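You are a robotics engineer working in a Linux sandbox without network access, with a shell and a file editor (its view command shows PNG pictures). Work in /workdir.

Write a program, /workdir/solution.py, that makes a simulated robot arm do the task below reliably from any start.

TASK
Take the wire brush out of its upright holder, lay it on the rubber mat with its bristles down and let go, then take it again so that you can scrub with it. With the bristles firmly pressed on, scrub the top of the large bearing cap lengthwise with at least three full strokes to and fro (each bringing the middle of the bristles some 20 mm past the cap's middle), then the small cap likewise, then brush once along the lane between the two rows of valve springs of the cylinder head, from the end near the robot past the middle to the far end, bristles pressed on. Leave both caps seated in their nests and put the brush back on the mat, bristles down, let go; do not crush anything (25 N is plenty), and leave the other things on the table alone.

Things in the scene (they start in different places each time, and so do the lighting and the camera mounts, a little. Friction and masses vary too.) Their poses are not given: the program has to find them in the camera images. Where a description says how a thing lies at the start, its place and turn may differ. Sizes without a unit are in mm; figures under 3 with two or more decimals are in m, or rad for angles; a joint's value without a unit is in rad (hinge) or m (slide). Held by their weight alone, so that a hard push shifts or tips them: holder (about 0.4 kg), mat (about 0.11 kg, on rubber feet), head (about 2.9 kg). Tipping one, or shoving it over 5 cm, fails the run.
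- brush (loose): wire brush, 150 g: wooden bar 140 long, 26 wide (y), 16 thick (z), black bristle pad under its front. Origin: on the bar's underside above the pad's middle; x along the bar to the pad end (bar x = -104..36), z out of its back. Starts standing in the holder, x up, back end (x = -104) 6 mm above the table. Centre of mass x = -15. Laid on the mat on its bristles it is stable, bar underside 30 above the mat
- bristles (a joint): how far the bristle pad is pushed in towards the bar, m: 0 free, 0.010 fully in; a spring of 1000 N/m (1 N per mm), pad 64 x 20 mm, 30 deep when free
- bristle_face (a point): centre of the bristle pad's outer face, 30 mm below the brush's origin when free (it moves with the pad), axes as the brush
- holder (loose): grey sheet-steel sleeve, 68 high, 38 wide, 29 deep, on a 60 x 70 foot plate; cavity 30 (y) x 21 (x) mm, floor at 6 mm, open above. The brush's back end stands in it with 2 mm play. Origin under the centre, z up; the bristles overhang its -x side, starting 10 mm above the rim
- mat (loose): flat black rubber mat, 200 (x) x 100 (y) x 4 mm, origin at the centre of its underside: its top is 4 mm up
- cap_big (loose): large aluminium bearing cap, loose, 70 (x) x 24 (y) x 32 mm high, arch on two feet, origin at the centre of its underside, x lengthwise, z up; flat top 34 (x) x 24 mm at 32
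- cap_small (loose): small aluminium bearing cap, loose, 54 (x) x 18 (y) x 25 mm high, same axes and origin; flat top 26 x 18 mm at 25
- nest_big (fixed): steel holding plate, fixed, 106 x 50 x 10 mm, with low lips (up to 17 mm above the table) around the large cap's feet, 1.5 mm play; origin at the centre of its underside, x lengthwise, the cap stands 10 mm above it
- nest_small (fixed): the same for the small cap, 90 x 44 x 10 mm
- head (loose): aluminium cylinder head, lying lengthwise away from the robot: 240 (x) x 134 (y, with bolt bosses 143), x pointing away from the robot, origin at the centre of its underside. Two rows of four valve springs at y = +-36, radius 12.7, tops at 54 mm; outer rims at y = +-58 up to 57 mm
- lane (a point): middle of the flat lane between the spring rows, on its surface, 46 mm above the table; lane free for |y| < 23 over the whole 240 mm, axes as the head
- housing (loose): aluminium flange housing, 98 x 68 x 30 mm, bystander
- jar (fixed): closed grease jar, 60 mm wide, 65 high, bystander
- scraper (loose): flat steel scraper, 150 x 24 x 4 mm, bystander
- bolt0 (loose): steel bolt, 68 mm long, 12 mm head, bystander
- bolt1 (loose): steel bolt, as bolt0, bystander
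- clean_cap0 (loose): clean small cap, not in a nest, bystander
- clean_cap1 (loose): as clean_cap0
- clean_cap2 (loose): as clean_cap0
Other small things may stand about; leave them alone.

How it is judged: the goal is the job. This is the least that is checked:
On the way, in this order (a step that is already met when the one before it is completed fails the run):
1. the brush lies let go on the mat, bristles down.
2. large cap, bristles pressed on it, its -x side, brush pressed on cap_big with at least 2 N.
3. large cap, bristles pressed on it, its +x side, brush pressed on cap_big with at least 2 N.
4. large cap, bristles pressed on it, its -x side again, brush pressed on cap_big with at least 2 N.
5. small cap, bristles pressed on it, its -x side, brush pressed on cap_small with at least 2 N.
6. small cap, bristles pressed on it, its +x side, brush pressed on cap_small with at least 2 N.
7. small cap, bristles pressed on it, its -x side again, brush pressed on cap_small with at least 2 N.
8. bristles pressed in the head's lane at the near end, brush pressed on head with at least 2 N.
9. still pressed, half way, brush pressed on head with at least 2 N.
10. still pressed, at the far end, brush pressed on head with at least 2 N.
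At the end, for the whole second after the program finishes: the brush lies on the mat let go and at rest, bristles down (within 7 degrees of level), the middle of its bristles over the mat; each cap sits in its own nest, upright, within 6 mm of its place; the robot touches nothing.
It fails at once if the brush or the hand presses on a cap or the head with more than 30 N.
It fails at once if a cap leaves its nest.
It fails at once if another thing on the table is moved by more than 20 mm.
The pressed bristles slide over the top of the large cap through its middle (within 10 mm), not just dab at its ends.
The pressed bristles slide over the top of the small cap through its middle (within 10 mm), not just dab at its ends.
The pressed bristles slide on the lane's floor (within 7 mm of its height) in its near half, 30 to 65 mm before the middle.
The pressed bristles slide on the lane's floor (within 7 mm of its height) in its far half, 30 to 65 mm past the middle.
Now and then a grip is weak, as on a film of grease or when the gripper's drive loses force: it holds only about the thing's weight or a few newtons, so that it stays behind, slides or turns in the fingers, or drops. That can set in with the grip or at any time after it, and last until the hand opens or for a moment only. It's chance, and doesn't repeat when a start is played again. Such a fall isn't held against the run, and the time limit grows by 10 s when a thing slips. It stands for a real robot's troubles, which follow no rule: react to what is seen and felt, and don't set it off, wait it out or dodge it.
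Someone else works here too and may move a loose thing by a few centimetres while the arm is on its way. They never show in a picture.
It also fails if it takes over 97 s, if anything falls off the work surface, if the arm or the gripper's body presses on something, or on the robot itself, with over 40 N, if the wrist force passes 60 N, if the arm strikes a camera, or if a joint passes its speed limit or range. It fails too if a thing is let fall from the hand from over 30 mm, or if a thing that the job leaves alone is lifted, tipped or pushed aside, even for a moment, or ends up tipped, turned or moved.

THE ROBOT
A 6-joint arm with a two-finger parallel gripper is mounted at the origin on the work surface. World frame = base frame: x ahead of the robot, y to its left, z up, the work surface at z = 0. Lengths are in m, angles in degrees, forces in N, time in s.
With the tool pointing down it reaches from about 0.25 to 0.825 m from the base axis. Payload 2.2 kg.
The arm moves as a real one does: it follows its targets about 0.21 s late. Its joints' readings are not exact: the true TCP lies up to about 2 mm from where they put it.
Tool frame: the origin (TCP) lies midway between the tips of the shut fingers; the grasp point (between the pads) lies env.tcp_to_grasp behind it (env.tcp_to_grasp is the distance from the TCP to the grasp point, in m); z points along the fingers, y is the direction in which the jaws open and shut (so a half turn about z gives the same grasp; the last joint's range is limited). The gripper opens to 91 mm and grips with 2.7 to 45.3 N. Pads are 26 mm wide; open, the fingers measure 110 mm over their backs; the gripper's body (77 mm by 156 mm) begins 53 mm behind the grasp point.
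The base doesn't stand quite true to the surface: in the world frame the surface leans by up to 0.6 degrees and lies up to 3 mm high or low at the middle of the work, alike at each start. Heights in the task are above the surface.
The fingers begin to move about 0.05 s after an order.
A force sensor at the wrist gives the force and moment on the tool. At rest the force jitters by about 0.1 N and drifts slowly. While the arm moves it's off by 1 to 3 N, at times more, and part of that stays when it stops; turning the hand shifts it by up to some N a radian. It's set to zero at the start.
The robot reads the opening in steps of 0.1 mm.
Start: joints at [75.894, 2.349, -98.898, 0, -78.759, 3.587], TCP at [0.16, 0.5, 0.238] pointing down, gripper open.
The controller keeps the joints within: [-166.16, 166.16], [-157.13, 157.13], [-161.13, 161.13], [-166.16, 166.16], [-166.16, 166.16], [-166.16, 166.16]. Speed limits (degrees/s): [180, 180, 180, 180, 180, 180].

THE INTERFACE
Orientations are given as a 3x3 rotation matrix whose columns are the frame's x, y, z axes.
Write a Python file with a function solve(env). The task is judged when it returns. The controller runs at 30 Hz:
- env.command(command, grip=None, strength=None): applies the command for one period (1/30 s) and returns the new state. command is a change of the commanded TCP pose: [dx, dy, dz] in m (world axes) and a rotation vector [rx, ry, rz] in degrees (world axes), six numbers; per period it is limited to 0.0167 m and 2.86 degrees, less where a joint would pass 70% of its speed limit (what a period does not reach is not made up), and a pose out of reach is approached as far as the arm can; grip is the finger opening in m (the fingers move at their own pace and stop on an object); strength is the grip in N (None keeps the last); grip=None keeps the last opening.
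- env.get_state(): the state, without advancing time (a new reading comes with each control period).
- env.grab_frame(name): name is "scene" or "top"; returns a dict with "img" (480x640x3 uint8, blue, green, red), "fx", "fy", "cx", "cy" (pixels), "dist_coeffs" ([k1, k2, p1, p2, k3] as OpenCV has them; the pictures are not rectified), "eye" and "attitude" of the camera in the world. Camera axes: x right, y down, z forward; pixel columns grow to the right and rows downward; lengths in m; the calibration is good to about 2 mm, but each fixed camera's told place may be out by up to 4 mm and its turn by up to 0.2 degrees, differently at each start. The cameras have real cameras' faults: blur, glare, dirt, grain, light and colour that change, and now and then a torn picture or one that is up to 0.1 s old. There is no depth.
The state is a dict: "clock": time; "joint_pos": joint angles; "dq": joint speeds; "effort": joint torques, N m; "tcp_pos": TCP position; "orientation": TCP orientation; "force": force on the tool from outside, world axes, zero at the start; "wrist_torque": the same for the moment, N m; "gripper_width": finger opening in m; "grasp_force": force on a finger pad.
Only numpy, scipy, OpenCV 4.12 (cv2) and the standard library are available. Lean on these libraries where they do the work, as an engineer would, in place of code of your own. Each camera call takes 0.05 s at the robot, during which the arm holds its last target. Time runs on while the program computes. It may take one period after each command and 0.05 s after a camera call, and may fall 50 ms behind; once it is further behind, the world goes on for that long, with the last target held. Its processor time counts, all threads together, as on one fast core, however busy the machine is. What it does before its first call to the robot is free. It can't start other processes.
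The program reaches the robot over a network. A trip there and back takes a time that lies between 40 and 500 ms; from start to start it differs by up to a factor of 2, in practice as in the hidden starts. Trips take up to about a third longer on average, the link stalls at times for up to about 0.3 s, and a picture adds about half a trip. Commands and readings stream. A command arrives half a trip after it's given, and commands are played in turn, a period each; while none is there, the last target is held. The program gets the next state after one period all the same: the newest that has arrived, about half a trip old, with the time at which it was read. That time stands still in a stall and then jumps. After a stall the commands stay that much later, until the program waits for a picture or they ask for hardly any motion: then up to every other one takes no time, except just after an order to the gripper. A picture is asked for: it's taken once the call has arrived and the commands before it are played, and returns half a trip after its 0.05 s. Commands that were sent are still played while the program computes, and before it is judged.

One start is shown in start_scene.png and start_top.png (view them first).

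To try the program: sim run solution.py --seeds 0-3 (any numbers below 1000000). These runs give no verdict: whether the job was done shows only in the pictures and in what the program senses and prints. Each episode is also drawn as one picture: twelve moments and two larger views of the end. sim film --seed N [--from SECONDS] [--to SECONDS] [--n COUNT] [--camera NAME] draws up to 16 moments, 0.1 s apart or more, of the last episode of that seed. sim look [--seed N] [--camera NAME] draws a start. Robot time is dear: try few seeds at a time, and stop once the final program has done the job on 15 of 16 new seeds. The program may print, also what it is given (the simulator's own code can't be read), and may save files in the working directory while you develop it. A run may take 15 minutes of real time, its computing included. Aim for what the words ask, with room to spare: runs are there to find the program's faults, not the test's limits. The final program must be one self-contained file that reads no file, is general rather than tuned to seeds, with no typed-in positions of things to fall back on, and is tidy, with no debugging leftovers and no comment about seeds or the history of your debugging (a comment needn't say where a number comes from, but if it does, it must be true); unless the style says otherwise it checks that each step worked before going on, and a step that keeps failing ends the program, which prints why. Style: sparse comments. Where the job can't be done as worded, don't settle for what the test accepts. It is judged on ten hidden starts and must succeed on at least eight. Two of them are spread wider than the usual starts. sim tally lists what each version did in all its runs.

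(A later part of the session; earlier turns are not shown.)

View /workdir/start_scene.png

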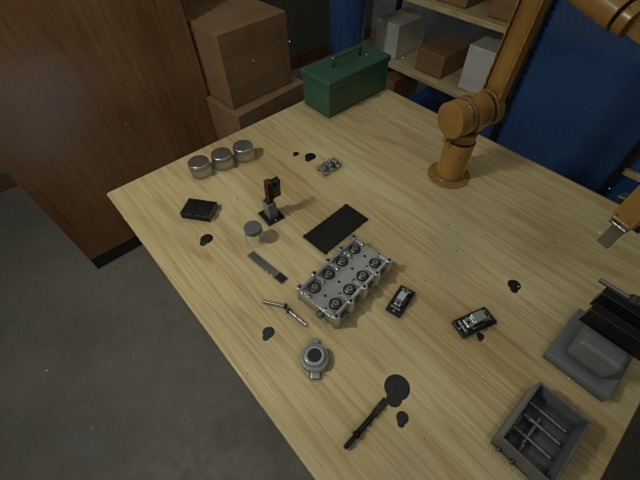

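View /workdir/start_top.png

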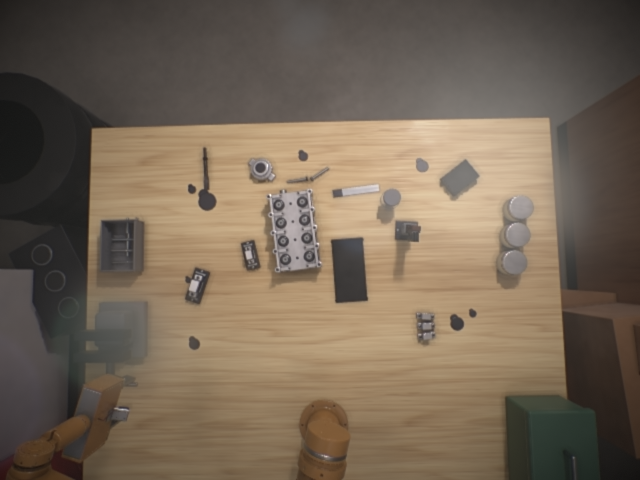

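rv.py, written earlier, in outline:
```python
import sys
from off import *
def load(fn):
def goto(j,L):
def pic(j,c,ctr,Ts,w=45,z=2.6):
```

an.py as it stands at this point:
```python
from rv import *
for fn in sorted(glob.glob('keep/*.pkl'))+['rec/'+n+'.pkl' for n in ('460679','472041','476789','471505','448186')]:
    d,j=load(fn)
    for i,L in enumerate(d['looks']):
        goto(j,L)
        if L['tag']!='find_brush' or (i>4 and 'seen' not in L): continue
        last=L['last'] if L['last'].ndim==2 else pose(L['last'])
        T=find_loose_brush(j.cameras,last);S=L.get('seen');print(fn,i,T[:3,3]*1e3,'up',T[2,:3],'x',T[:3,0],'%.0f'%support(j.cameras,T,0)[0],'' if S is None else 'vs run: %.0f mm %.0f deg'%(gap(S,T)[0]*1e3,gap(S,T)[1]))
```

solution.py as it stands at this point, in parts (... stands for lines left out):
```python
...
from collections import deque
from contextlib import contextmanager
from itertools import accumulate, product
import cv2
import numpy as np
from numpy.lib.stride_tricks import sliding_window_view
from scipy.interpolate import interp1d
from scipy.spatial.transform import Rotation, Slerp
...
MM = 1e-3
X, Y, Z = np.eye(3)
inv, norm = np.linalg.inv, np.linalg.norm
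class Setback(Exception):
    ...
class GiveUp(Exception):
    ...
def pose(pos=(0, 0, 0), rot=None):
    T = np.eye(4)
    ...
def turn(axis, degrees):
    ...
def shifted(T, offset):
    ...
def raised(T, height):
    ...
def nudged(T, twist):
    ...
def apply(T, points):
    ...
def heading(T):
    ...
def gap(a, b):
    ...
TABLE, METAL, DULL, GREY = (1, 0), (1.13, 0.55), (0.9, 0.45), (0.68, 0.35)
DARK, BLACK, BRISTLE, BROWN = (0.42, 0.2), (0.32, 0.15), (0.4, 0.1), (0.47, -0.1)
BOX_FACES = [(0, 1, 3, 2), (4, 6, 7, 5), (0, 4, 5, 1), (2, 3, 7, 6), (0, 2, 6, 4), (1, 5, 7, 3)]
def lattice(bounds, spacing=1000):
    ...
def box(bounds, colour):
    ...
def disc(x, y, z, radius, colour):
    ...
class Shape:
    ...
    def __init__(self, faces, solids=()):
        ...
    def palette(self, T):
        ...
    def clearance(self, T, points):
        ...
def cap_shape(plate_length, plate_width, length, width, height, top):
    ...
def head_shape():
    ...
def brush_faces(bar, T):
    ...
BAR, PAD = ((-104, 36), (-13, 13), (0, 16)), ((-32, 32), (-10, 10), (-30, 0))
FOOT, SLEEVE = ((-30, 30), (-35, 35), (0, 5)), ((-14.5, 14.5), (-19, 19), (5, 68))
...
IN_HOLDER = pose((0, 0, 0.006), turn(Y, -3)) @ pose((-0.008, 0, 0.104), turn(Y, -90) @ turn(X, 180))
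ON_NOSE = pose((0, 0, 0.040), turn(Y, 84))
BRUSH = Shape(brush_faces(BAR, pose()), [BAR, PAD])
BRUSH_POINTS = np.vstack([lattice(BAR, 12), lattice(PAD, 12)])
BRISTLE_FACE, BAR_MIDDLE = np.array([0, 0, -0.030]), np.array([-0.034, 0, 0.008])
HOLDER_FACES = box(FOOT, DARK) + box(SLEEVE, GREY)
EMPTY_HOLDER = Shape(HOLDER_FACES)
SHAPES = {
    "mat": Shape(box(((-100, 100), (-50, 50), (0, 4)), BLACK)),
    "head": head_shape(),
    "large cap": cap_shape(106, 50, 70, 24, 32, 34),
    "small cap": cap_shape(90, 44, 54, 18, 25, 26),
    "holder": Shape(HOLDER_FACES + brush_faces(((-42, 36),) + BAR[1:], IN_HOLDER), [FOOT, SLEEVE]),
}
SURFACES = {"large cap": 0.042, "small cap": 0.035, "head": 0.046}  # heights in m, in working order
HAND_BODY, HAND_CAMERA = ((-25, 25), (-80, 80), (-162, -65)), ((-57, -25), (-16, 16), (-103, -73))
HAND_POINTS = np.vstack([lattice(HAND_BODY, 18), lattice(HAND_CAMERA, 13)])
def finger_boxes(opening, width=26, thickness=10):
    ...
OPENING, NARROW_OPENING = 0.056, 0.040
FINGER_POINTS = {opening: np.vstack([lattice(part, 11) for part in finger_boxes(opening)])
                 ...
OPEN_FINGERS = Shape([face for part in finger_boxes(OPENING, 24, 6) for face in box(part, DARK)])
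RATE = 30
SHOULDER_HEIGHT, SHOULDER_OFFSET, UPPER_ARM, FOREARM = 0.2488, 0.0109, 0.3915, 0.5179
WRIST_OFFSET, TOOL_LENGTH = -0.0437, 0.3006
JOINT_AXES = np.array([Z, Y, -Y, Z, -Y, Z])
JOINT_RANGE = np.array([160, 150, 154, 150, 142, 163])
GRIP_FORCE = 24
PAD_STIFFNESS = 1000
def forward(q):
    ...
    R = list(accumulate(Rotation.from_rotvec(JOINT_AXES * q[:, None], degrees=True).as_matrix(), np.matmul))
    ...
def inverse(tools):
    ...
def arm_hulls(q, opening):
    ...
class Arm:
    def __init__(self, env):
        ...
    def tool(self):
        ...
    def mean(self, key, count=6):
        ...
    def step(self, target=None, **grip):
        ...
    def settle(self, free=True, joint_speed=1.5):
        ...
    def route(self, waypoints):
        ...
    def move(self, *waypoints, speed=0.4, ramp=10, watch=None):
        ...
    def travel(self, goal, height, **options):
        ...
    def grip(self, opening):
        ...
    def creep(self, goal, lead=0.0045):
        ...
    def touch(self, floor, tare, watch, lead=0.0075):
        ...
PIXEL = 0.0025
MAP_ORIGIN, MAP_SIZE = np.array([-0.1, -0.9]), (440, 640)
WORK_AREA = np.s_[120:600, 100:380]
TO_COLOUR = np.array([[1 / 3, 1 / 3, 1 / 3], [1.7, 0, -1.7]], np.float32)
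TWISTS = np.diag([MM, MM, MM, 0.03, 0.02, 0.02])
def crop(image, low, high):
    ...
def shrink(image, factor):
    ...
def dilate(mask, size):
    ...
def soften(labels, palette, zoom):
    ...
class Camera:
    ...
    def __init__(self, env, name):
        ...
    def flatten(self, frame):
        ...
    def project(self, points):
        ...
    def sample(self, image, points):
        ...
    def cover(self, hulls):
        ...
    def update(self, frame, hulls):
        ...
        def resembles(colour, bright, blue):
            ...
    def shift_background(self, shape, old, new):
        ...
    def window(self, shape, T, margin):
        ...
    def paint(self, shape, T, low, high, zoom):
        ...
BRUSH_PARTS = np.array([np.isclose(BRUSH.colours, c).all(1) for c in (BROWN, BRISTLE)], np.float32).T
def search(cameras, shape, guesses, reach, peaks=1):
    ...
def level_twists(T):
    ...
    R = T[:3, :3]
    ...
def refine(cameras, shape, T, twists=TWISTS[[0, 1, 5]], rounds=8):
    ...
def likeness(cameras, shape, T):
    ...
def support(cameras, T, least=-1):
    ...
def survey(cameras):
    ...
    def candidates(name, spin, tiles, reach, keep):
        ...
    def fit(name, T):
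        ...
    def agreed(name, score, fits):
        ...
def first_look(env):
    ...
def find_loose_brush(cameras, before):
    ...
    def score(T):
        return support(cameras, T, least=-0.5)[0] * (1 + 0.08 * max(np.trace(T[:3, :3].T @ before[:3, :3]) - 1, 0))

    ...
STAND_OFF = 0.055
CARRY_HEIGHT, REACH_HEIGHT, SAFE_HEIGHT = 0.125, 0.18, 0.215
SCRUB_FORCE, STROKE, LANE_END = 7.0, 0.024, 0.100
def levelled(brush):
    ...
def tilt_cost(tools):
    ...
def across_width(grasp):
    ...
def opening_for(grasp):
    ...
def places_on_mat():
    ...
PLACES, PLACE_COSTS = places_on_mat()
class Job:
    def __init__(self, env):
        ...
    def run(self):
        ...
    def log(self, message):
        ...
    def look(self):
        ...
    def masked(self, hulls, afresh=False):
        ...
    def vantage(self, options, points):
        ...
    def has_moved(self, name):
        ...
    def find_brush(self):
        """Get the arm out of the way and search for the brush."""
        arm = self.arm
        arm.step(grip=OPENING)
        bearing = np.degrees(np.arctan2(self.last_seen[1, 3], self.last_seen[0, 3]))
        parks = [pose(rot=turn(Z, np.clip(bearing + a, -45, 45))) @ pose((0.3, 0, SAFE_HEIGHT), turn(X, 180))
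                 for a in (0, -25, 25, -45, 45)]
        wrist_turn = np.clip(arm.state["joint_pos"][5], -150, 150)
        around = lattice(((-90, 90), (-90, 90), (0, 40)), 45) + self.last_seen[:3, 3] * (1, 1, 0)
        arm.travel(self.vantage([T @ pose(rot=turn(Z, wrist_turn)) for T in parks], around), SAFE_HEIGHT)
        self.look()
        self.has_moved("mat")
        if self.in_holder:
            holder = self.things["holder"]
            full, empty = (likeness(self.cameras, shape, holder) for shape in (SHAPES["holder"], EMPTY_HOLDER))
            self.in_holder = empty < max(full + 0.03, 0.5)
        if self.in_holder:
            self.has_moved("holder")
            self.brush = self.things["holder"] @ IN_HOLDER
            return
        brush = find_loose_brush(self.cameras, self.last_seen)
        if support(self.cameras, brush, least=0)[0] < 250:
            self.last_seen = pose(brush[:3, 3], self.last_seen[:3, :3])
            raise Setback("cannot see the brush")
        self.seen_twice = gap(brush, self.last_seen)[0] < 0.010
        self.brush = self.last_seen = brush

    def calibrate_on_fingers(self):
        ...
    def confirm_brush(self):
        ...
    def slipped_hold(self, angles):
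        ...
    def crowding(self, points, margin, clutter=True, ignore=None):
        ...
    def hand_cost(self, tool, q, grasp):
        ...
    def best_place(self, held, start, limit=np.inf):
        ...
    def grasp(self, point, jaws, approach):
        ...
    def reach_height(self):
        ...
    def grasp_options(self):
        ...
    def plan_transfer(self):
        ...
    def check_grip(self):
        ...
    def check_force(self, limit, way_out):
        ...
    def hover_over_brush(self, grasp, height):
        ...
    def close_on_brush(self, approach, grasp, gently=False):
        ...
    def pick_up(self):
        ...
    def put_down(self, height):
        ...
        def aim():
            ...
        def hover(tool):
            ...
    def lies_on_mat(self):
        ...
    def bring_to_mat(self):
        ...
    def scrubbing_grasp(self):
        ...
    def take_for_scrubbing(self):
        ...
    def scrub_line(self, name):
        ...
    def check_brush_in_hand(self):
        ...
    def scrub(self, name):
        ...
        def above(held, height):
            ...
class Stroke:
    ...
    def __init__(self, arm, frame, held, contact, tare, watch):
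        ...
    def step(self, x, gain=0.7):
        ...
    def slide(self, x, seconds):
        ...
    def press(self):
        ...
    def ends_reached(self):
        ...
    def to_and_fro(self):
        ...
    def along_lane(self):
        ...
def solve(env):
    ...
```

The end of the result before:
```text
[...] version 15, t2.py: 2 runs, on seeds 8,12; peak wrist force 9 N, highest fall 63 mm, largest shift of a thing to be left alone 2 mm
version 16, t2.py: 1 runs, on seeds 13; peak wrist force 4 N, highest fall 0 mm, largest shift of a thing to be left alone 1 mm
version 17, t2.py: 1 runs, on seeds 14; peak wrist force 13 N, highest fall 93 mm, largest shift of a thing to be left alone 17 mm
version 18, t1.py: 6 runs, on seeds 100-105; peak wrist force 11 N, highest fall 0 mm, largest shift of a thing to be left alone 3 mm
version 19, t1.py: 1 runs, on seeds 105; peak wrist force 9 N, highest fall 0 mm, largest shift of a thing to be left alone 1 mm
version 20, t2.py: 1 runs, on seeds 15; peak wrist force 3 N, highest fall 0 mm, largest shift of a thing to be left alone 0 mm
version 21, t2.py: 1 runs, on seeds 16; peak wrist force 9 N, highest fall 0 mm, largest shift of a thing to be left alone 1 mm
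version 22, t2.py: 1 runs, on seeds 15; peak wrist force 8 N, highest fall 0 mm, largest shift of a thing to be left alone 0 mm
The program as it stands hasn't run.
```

```bash
cd /workdir && export OMP_NUM_THREADS=1 OPENBLAS_NUM_THREADS=1 && python3 - <<'E'
s=open('solution.py').read()
s=s.replace("""        brush = find_loose_brush(self.cameras, self.last_seen)
""","""        for camera in self.cameras:  # the emptied holder also differs from the first pictures
            camera.evidence[camera.cover([apply(self.things["holder"], SHAPES["holder"].points)])] = 0
        brush = find_loose_brush(self.cameras, self.last_seen)
""")
open('solution.py','w').write(s)
s=open('an.py').read()
s=s.replace("        T=find_loose","        for c in j.cameras: c.evidence[c.cover([apply(j.things['holder'],SHAPES['holder'].points)])]=0\n        T=find_loose")
s=s.replace("'448186')","'448186',*sys.argv[1:])")
open('an.py','w').write(s)
E
ls -t rec | head -3; cat off.py | head -20; time python3 an.py $(ls -t rec | head -1 | cut -d. -f1)
```

```text
446421.pkl
452460.pkl
445033.pkl
import pickle,glob,time
from solution import *
np.set_printoptions(precision=2,suppress=True,linewidth=220)
S0=pickle.load(open('first_441116.pkl','rb'))[0][0][1]
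class Env:
    tcp_to_grasp=.0115
    def __init__(s,fr): s.fr={n:[f for f,m in zip(fr,['top','scene']*9) if m==n] for n in ('top','scene')};s.k=0
    def get_state(s): return S0
    def grab_frame(s,n): s.k+=1; return s.fr[n][s.k%len(s.fr[n])]
if __name__=='__main__':
  for fn in sorted(glob.glob('data/*.pkl')):
    t=time.process_time();j=Job(Env(pickle.load(open(fn,'rb'))));t1=time.process_time()
    ap,g=j.plan_transfer();t2=time.process_time();tool=j.brush@ap;q=inverse(tool)[0][0];c,P=j.best_place(inv(g),q)
    back=shifted(tool,-STAND_OFF*tool[:3,2]);pts=apply(j.brush,BRUSH_POINTS);v=j.vantage([shifted(back, lift * Z) for lift in (0, 0.03, 0.06, 0.1, 0.15)],pts)
    h=arm_hulls(inverse(v)[0][0],OPENING)
    print(fn[5:13],'%.2f %.2f'%(t1-t,t2-t1),' '.join('%.2f'%likeness(j.cameras,SHAPES[n],T) for n,T in j.things.items()),'hold',j.things['holder'][:2,3],'%3.0f'%heading(j.things['holder']),'tilt %.0f'%np.degrees(np.arccos(-tool[2,2])),q.round(),'c %.0f'%c,(inv(j.things['mat'])@P)[:2,3],'%.0f'%heading(inv(j.things['mat'])@P),'q6 %.0f'%inverse(P@g)[0][0,5],'vis %.2f'%(v-back)[2,3],np.array([1-c.sample(c.cover(h),pts).mean() for c in j.cameras]),np.ptp(j.cameras[0].errors-j.cameras[1].errors,axis=0).round(4)*1e3)
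keep/438320.pkl 1 [ 479.48 -202.04   17.  ] up [ 0.02 -0.99  0.14] x [0.29 0.96 0.02] 1102 vs run: 2 mm 0 deg
keep/438320.pkl 4 [ 388.61 -249.03   40.92] up [-0.99 -0.    0.1 ] x [ 0.1  -0.03 -0.99] 929 vs run: 6 mm 58 deg
keep/438320.pkl 6 [ 388.53 -250.12   40.13] up [-0.99 -0.01  0.11] x [ 0.1  -0.03 -0.99] 946 vs run: 4 mm 44 deg
keep/438320.pkl 8 [ 387.64 -250.37   38.31] up [-0.99  0.    0.11] x [ 0.11 -0.02 -0.99] 945 vs run: 7 mm 51 deg
keep/438320.pkl 10 [ 392.03 -254.96   41.63] up [-1.   0.   0.1] x [ 0.06  0.07 -1.  ] 966 vs run: 1 mm 1 deg
keep/438320b.pkl 3 [418.96 -22.26  12.56] up [ 0.03 -1.   -0.03] x [0.95 0.31 0.03] 1351 vs run: 2 mm 3 deg
keep/438320b.pkl 4 [419.42 -22.09  13.07] up [ 0.03 -1.   -0.03] x [0.95 0.31 0.03] 1342 vs run: 1 mm 0 deg
keep/438320b.pkl 5 [419.21 -22.24  12.75] up [ 0.03 -1.   -0.03] x [0.95 0.31 0.03] 1340 vs run: 2 mm 0 deg
keep/438320b.pkl 6 [419.43 -22.13  12.81] up [ 0.02 -1.   -0.03] x [0.95 0.31 0.02] 1341 vs run: 1 mm 0 deg
keep/438320b.pkl 7 [419.43 -22.09  12.7 ] up [ 0.03 -1.   -0.03] x [0.95 0.31 0.03] 1341 vs run: 1 mm 0 deg
keep/441116.pkl 1 [ 446.84 -369.14    9.28] up [-0.08 -0.99  0.07] x [ 0.74 -0.66 -0.08] 1288 vs run: 1 mm 1 deg
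keep/441116.pkl 4 [ 479.1  -257.13   36.37] up [-1.   -0.01  0.09] x [ 0.08 -0.04 -1.  ] 711 vs run: 1 mm 1 deg
keep/446421.pkl 2 [ 569.08 -122.48   12.91] up [-0.05  0.03 -1.  ] x [-0.7  -0.71 -0.05] 321 
keep/446421.pkl 3 [ 569.24 -122.09   15.13] up [-0.04  0.02 -1.  ] x [-0.7  -0.71 -0.04] 321 
keep/446421.pkl 4 [ 568.94 -121.69   14.83] up [-0.05  0.04 -1.  ] x [-0.71 -0.71 -0.05] 319 
keep/452460.pkl 4 [506.29 347.77  69.32] up [0.01 0.   1.  ] x [ 0.99 -0.11  0.01] 692 vs run: 2 mm 2 deg
keep/472041.pkl 3 [ 489.35 -171.09   32.77] up [0.02 0.23 0.97] x [ 1.   -0.02  0.02] 915 vs run: 1 mm 2 deg
keep/472041.pkl 5 [ 489.54 -171.21   33.46] up [0.02 0.21 0.98] x [ 1.   -0.02  0.02] 911 vs run: 0 mm 0 deg
keep/472041.pkl 7 [ 489.6  -171.08   33.46] up [0.02 0.21 0.98] x [ 1.   -0.01  0.02] 924 vs run: 0 mm 0 deg
keep/472041.pkl 9 [ 489.56 -171.22   33.46] up [0.02 0.21 0.98] x [ 1.   -0.02  0.02] 918 vs run: 0 mm 0 deg
keep/478037.pkl 1 [ 520.02 -224.09   13.32] up [-0.   -0.99  0.11] x [ 0.21  0.98 -0.  ] 902 vs run: 1 mm 1 deg
keep/478037.pkl 4 [ 416.62 -280.31   42.71] up [-1.    0.01  0.1 ] x [ 0.1  -0.03 -1.  ] 706 vs run: 11 mm 70 deg
rec/460679.pkl 3 [ 460.69 -118.57   31.67] up [-0.03 -0.2   0.98] x [-1.   -0.04 -0.03] 512 vs run: 68 mm 179 deg
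rec/460679.pkl 5 [396.2  -34.59   9.81] up [-0.01  1.    0.  ] x [ 0.45 -0.89 -0.01] 897 vs run: 1 mm 1 deg
rec/460679.pkl 11 [ 537.78 -110.98   33.  ] up [0. 0. 1.] x [0.98 0.19 0.  ] 516 vs run: 1 mm 0 deg
rec/472041.pkl 3 [ 450.57 -183.58   34.84] up [0.04 0.14 0.99] x [1.   0.01 0.04] 727 vs run: 0 mm 0 deg
rec/472041.pkl 6 [553.35  -5.24  53.51] up [-0.07 -0.96 -0.26] x [ 1.    0.01 -0.07] 1144 vs run: 0 mm 0 deg
rec/472041.pkl 10 [ 463.4  -186.16   39.48] up [-0.99 -0.    0.11] x [ 0.1   0.02 -0.99] 747 vs run: 5 mm 33 deg
rec/472041.pkl 14 [ 490.01 -171.35   34.49] up [0.03 0.24 0.97] x [0.98 0.22 0.03] 796 vs run: 4 mm 7 deg
rec/476789.pkl 6 [390.82 105.35  56.17] up [-0.01  1.    0.03] x [ 0.99  0.13 -0.01] 963 vs run: 1 mm 1 deg
rec/471505.pkl 1 [ 388.48 -315.16    9.96] up [-0.07  0.97  0.22] x [-0.85 -0.53 -0.07] 1086 vs run: 1 mm 2 deg
rec/448186.pkl 6 [ 517.76 -285.17   63.19] up [ 0.42 -0.9  -0.1 ] x [0.89 0.18 0.42] 727 vs run: 57 mm 97 deg
rec/446421.pkl 2 [ 569.36 -119.98   13.31] up [-0.06  0.03 -1.  ] x [-0.71 -0.7  -0.06] 298 vs run: 226 mm 178 deg
rec/446421.pkl 4 [ 568.68 -120.09   14.41] up [-0.04  0.04 -1.  ] x [-0.71 -0.7  -0.04] 297 vs run: 226 mm 179 deg
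rec/446421.pkl 7 [607.21 -99.1   -2.32] up [-0.67  0.74 -0.05] x [-0.48 -0.56 -0.67] 204 vs run: 254 mm 97 deg
rec/446421.pkl 9 [ 568.58 -120.07   13.38] up [-0.05  0.05 -1.  ] x [-0.71 -0.7  -0.05] 322 vs run: 231 mm 173 deg

real	1m28.027s
user	1m27.433s
sys	0m0.363s
```

```bash
cd /workdir && export OMP_NUM_THREADS=1 OPENBLAS_NUM_THREADS=1 && cat > an3.py <<'E'
from rv import *
it=[]
for n,i in (('448186',6),('460679',3),('446421',2),('446421',7)):
    d,j=load('rec/%s.pkl'%n)
    for L in d['looks'][:i+1]: goto(j,L)
    for c in j.cameras: c.evidence[c.cover([apply(j.things['holder'],SHAPES['holder'].points)])]=0
    last=L['last'] if L['last'].ndim==2 else pose(L['last'])
    T=find_loose_brush(j.cameras,last);S=L['seen']
    print(n,[np.round(support(j.cameras,P,l)[0]) for P in (T,S) for l in (-1,-.5,0)],last[:3].round(2),S[:3].round(3))
    it.append(np.vstack(sum([pic(j,c,T[:3,3],[T,S]) for c in j.cameras],[])))
sheet(it)
E
python3 an3.py
```

View /workdir/t.png

```text
448186 [np.float32(336.0), np.float32(459.0), np.float32(727.0), np.float32(305.0), np.float32(363.0), np.float32(684.0)] [[ 1.   -0.01  0.    0.43]
 [ 0.01  1.    0.   -0.29]
 [ 0.    0.    1.    0.03]] [[ 1.   -0.07  0.    0.47]
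 [ 0.07  1.    0.   -0.28]
 [ 0.    0.    1.    0.03]]
460679 [np.float32(169.0), np.float32(226.0), np.float32(512.0), np.float32(111.0), np.float32(171.0), np.float32(497.0)] [[ 1.   -0.01  0.    0.53]
 [ 0.01  1.    0.   -0.12]
 [ 0.    0.    1.    0.03]] [[ 1.   -0.03  0.    0.53]
 [ 0.03  1.    0.   -0.12]
 [ 0.    0.    1.    0.03]]
446421 [np.float32(-45.0), np.float32(10.0), np.float32(298.0), np.float32(-11.0), np.float32(-7.0), np.float32(0.0)] [[ 1.    0.    0.    0.58]
 [ 0.    1.    0.   -0.12]
 [ 0.    0.    1.    0.03]] [[-0.07  0.77 -0.64  0.55]
 [-0.08 -0.64 -0.76 -0.34]
 [-0.99 -0.    0.11  0.04]]
446421 [np.float32(-14.0), np.float32(28.0), np.float32(204.0), np.float32(-18.0), np.float32(-11.0), np.float32(0.0)] [[-0.08  0.72 -0.69  0.55]
 [-0.08 -0.7  -0.71 -0.34]
 [-0.99 -0.    0.11  0.04]] [[-0.05  0.71 -0.7   0.55]
 [-0.08 -0.71 -0.7  -0.34]
 [-1.    0.02  0.09  0.04]]
```

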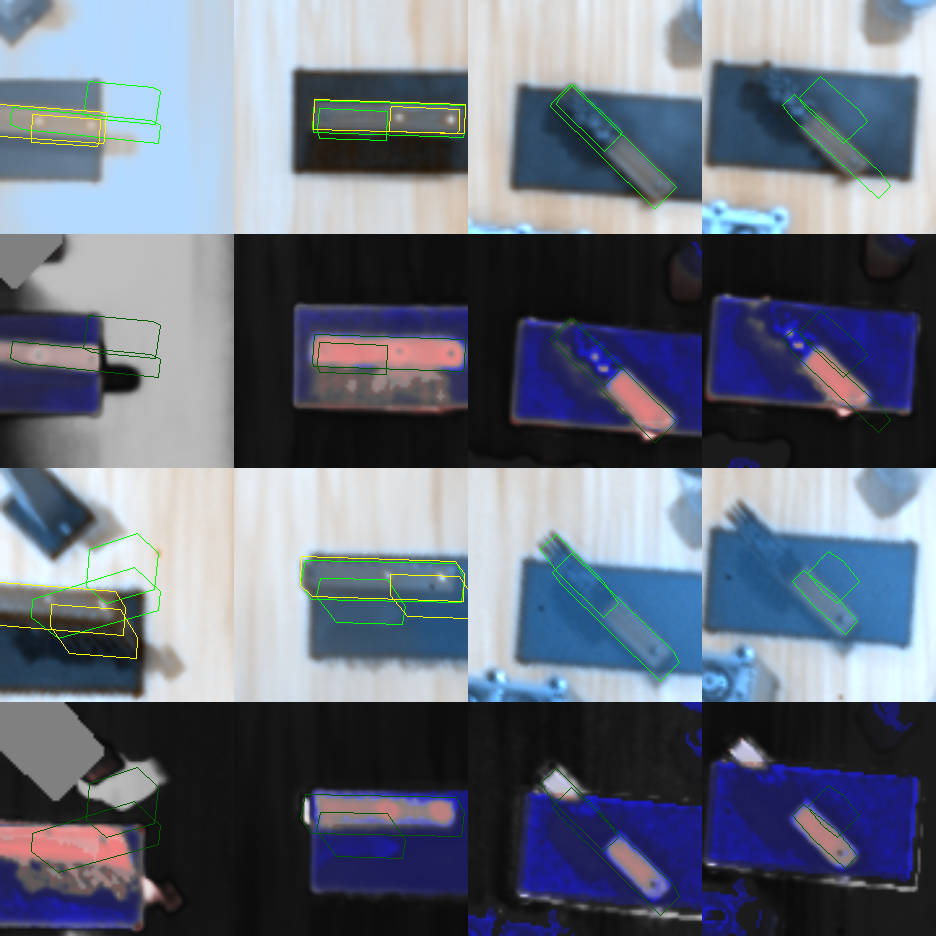

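```bash
cd /workdir && export OMP_NUM_THREADS=1 OPENBLAS_NUM_THREADS=1 && python3 - <<'E'
s=open('solution.py').read()
s=s.replace("""[0] * (1 + 0.08 * max(np.trace(T[:3, :3].T @ before[:3, :3]) - 1, 0))""","""[0] + 130 * np.exp(-(gap(T, before)[1] / 35) ** 2)""")
open('solution.py','w').write(s)
E
python3 an.py 446421
```

```text
keep/438320.pkl 1 [ 479.48 -202.04   17.  ] up [ 0.02 -0.99  0.14] x [0.29 0.96 0.02] 1102 vs run: 2 mm 0 deg
keep/438320.pkl 4 [ 388.61 -249.03   40.92] up [-0.99 -0.    0.1 ] x [ 0.1  -0.03 -0.99] 929 vs run: 6 mm 58 deg
keep/438320.pkl 6 [ 388.53 -250.12   40.13] up [-0.99 -0.01  0.11] x [ 0.1  -0.03 -0.99] 946 vs run: 4 mm 44 deg
keep/438320.pkl 8 [ 387.64 -250.37   38.31] up [-0.99  0.    0.11] x [ 0.11 -0.02 -0.99] 945 vs run: 7 mm 51 deg
keep/438320.pkl 10 [ 392.03 -254.96   41.63] up [-1.   0.   0.1] x [ 0.06  0.07 -1.  ] 966 vs run: 1 mm 1 deg
keep/438320b.pkl 3 [418.96 -22.26  12.56] up [ 0.03 -1.   -0.03] x [0.95 0.31 0.03] 1351 vs run: 2 mm 3 deg
keep/438320b.pkl 4 [419.42 -22.09  13.07] up [ 0.03 -1.   -0.03] x [0.95 0.31 0.03] 1342 vs run: 1 mm 0 deg
keep/438320b.pkl 5 [419.21 -22.24  12.75] up [ 0.03 -1.   -0.03] x [0.95 0.31 0.03] 1340 vs run: 2 mm 0 deg
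keep/438320b.pkl 6 [419.43 -22.13  12.81] up [ 0.02 -1.   -0.03] x [0.95 0.31 0.02] 1341 vs run: 1 mm 0 deg
keep/438320b.pkl 7 [419.43 -22.09  12.7 ] up [ 0.03 -1.   -0.03] x [0.95 0.31 0.03] 1341 vs run: 1 mm 0 deg
keep/441116.pkl 1 [ 446.84 -369.14    9.28] up [-0.08 -0.99  0.07] x [ 0.74 -0.66 -0.08] 1288 vs run: 1 mm 1 deg
keep/441116.pkl 4 [ 479.1  -257.13   36.37] up [-1.   -0.01  0.09] x [ 0.08 -0.04 -1.  ] 711 vs run: 1 mm 1 deg
keep/446421.pkl 2 [ 569.08 -122.48   12.91] up [-0.05  0.03 -1.  ] x [-0.7  -0.71 -0.05] 321 
keep/446421.pkl 3 [ 569.24 -122.09   15.13] up [-0.04  0.02 -1.  ] x [-0.7  -0.71 -0.04] 321 
keep/446421.pkl 4 [ 568.94 -121.69   14.83] up [-0.05  0.04 -1.  ] x [-0.71 -0.71 -0.05] 319 
keep/452460.pkl 4 [506.29 347.77  69.32] up [0.01 0.   1.  ] x [ 0.99 -0.11  0.01] 692 vs run: 2 mm 2 deg
keep/472041.pkl 3 [ 489.35 -171.09   32.77] up [0.02 0.23 0.97] x [ 1.   -0.02  0.02] 915 vs run: 1 mm 2 deg
keep/472041.pkl 5 [ 489.54 -171.21   33.46] up [0.02 0.21 0.98] x [ 1.   -0.02  0.02] 911 vs run: 0 mm 0 deg
keep/472041.pkl 7 [ 489.6  -171.08   33.46] up [0.02 0.21 0.98] x [ 1.   -0.01  0.02] 924 vs run: 0 mm 0 deg
keep/472041.pkl 9 [ 489.56 -171.22   33.46] up [0.02 0.21 0.98] x [ 1.   -0.02  0.02] 918 vs run: 0 mm 0 deg
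keep/478037.pkl 1 [ 520.02 -224.09   13.32] up [-0.   -0.99  0.11] x [ 0.21  0.98 -0.  ] 902 vs run: 1 mm 1 deg
keep/478037.pkl 4 [ 416.62 -280.31   42.71] up [-1.    0.01  0.1 ] x [ 0.1  -0.03 -1.  ] 706 vs run: 11 mm 70 deg
rec/460679.pkl 3 [ 528.91 -118.69   33.  ] up [0. 0. 1.] x [1.   0.03 0.  ] 502 vs run: 1 mm 0 deg
rec/460679.pkl 5 [396.2  -34.59   9.81] up [-0.01  1.    0.  ] x [ 0.45 -0.89 -0.01] 897 vs run: 1 mm 1 deg
rec/460679.pkl 11 [ 537.78 -110.98   33.  ] up [0. 0. 1.] x [0.98 0.19 0.  ] 516 vs run: 1 mm 0 deg
rec/472041.pkl 3 [ 450.57 -183.58   34.84] up [0.04 0.14 0.99] x [1.   0.01 0.04] 727 vs run: 0 mm 0 deg
rec/472041.pkl 6 [553.35  -5.24  53.51] up [-0.07 -0.96 -0.26] x [ 1.    0.01 -0.07] 1144 vs run: 0 mm 0 deg
rec/472041.pkl 10 [ 463.4  -186.16   39.48] up [-0.99 -0.    0.11] x [ 0.1   0.02 -0.99] 747 vs run: 5 mm 33 deg
rec/472041.pkl 14 [ 489.43 -175.79   33.  ] up [0. 0. 1.] x [0.98 0.21 0.  ] 767 vs run: 7 mm 9 deg
rec/476789.pkl 6 [390.82 105.35  56.17] up [-0.01  1.    0.03] x [ 0.99  0.13 -0.01] 963 vs run: 1 mm 1 deg
rec/471505.pkl 1 [ 388.48 -315.16    9.96] up [-0.07  0.97  0.22] x [-0.85 -0.53 -0.07] 1086 vs run: 1 mm 2 deg
rec/448186.pkl 6 [ 473.8  -283.88   33.  ] up [0. 0. 1.] x [1.   0.07 0.  ] 695 vs run: 4 mm 0 deg
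rec/446421.pkl 2 [ 569.36 -119.98   13.31] up [-0.06  0.03 -1.  ] x [-0.71 -0.7  -0.06] 298 vs run: 226 mm 178 deg
rec/446421.pkl 4 [ 547.83 -341.79   40.76] up [-0.99 -0.    0.11] x [-0.05 -0.1  -0.99] 0 vs run: 2 mm 19 deg
rec/446421.pkl 7 [ 546.96 -340.55   40.76] up [-0.99 -0.    0.11] x [-0.08 -0.08 -0.99] 0 vs run: 3 mm 4 deg
rec/446421.pkl 9 [ 547.73 -336.5    42.18] up [-1.    0.02  0.09] x [-0.06 -0.07 -1.  ] 0 vs run: 13 mm 10 deg
```

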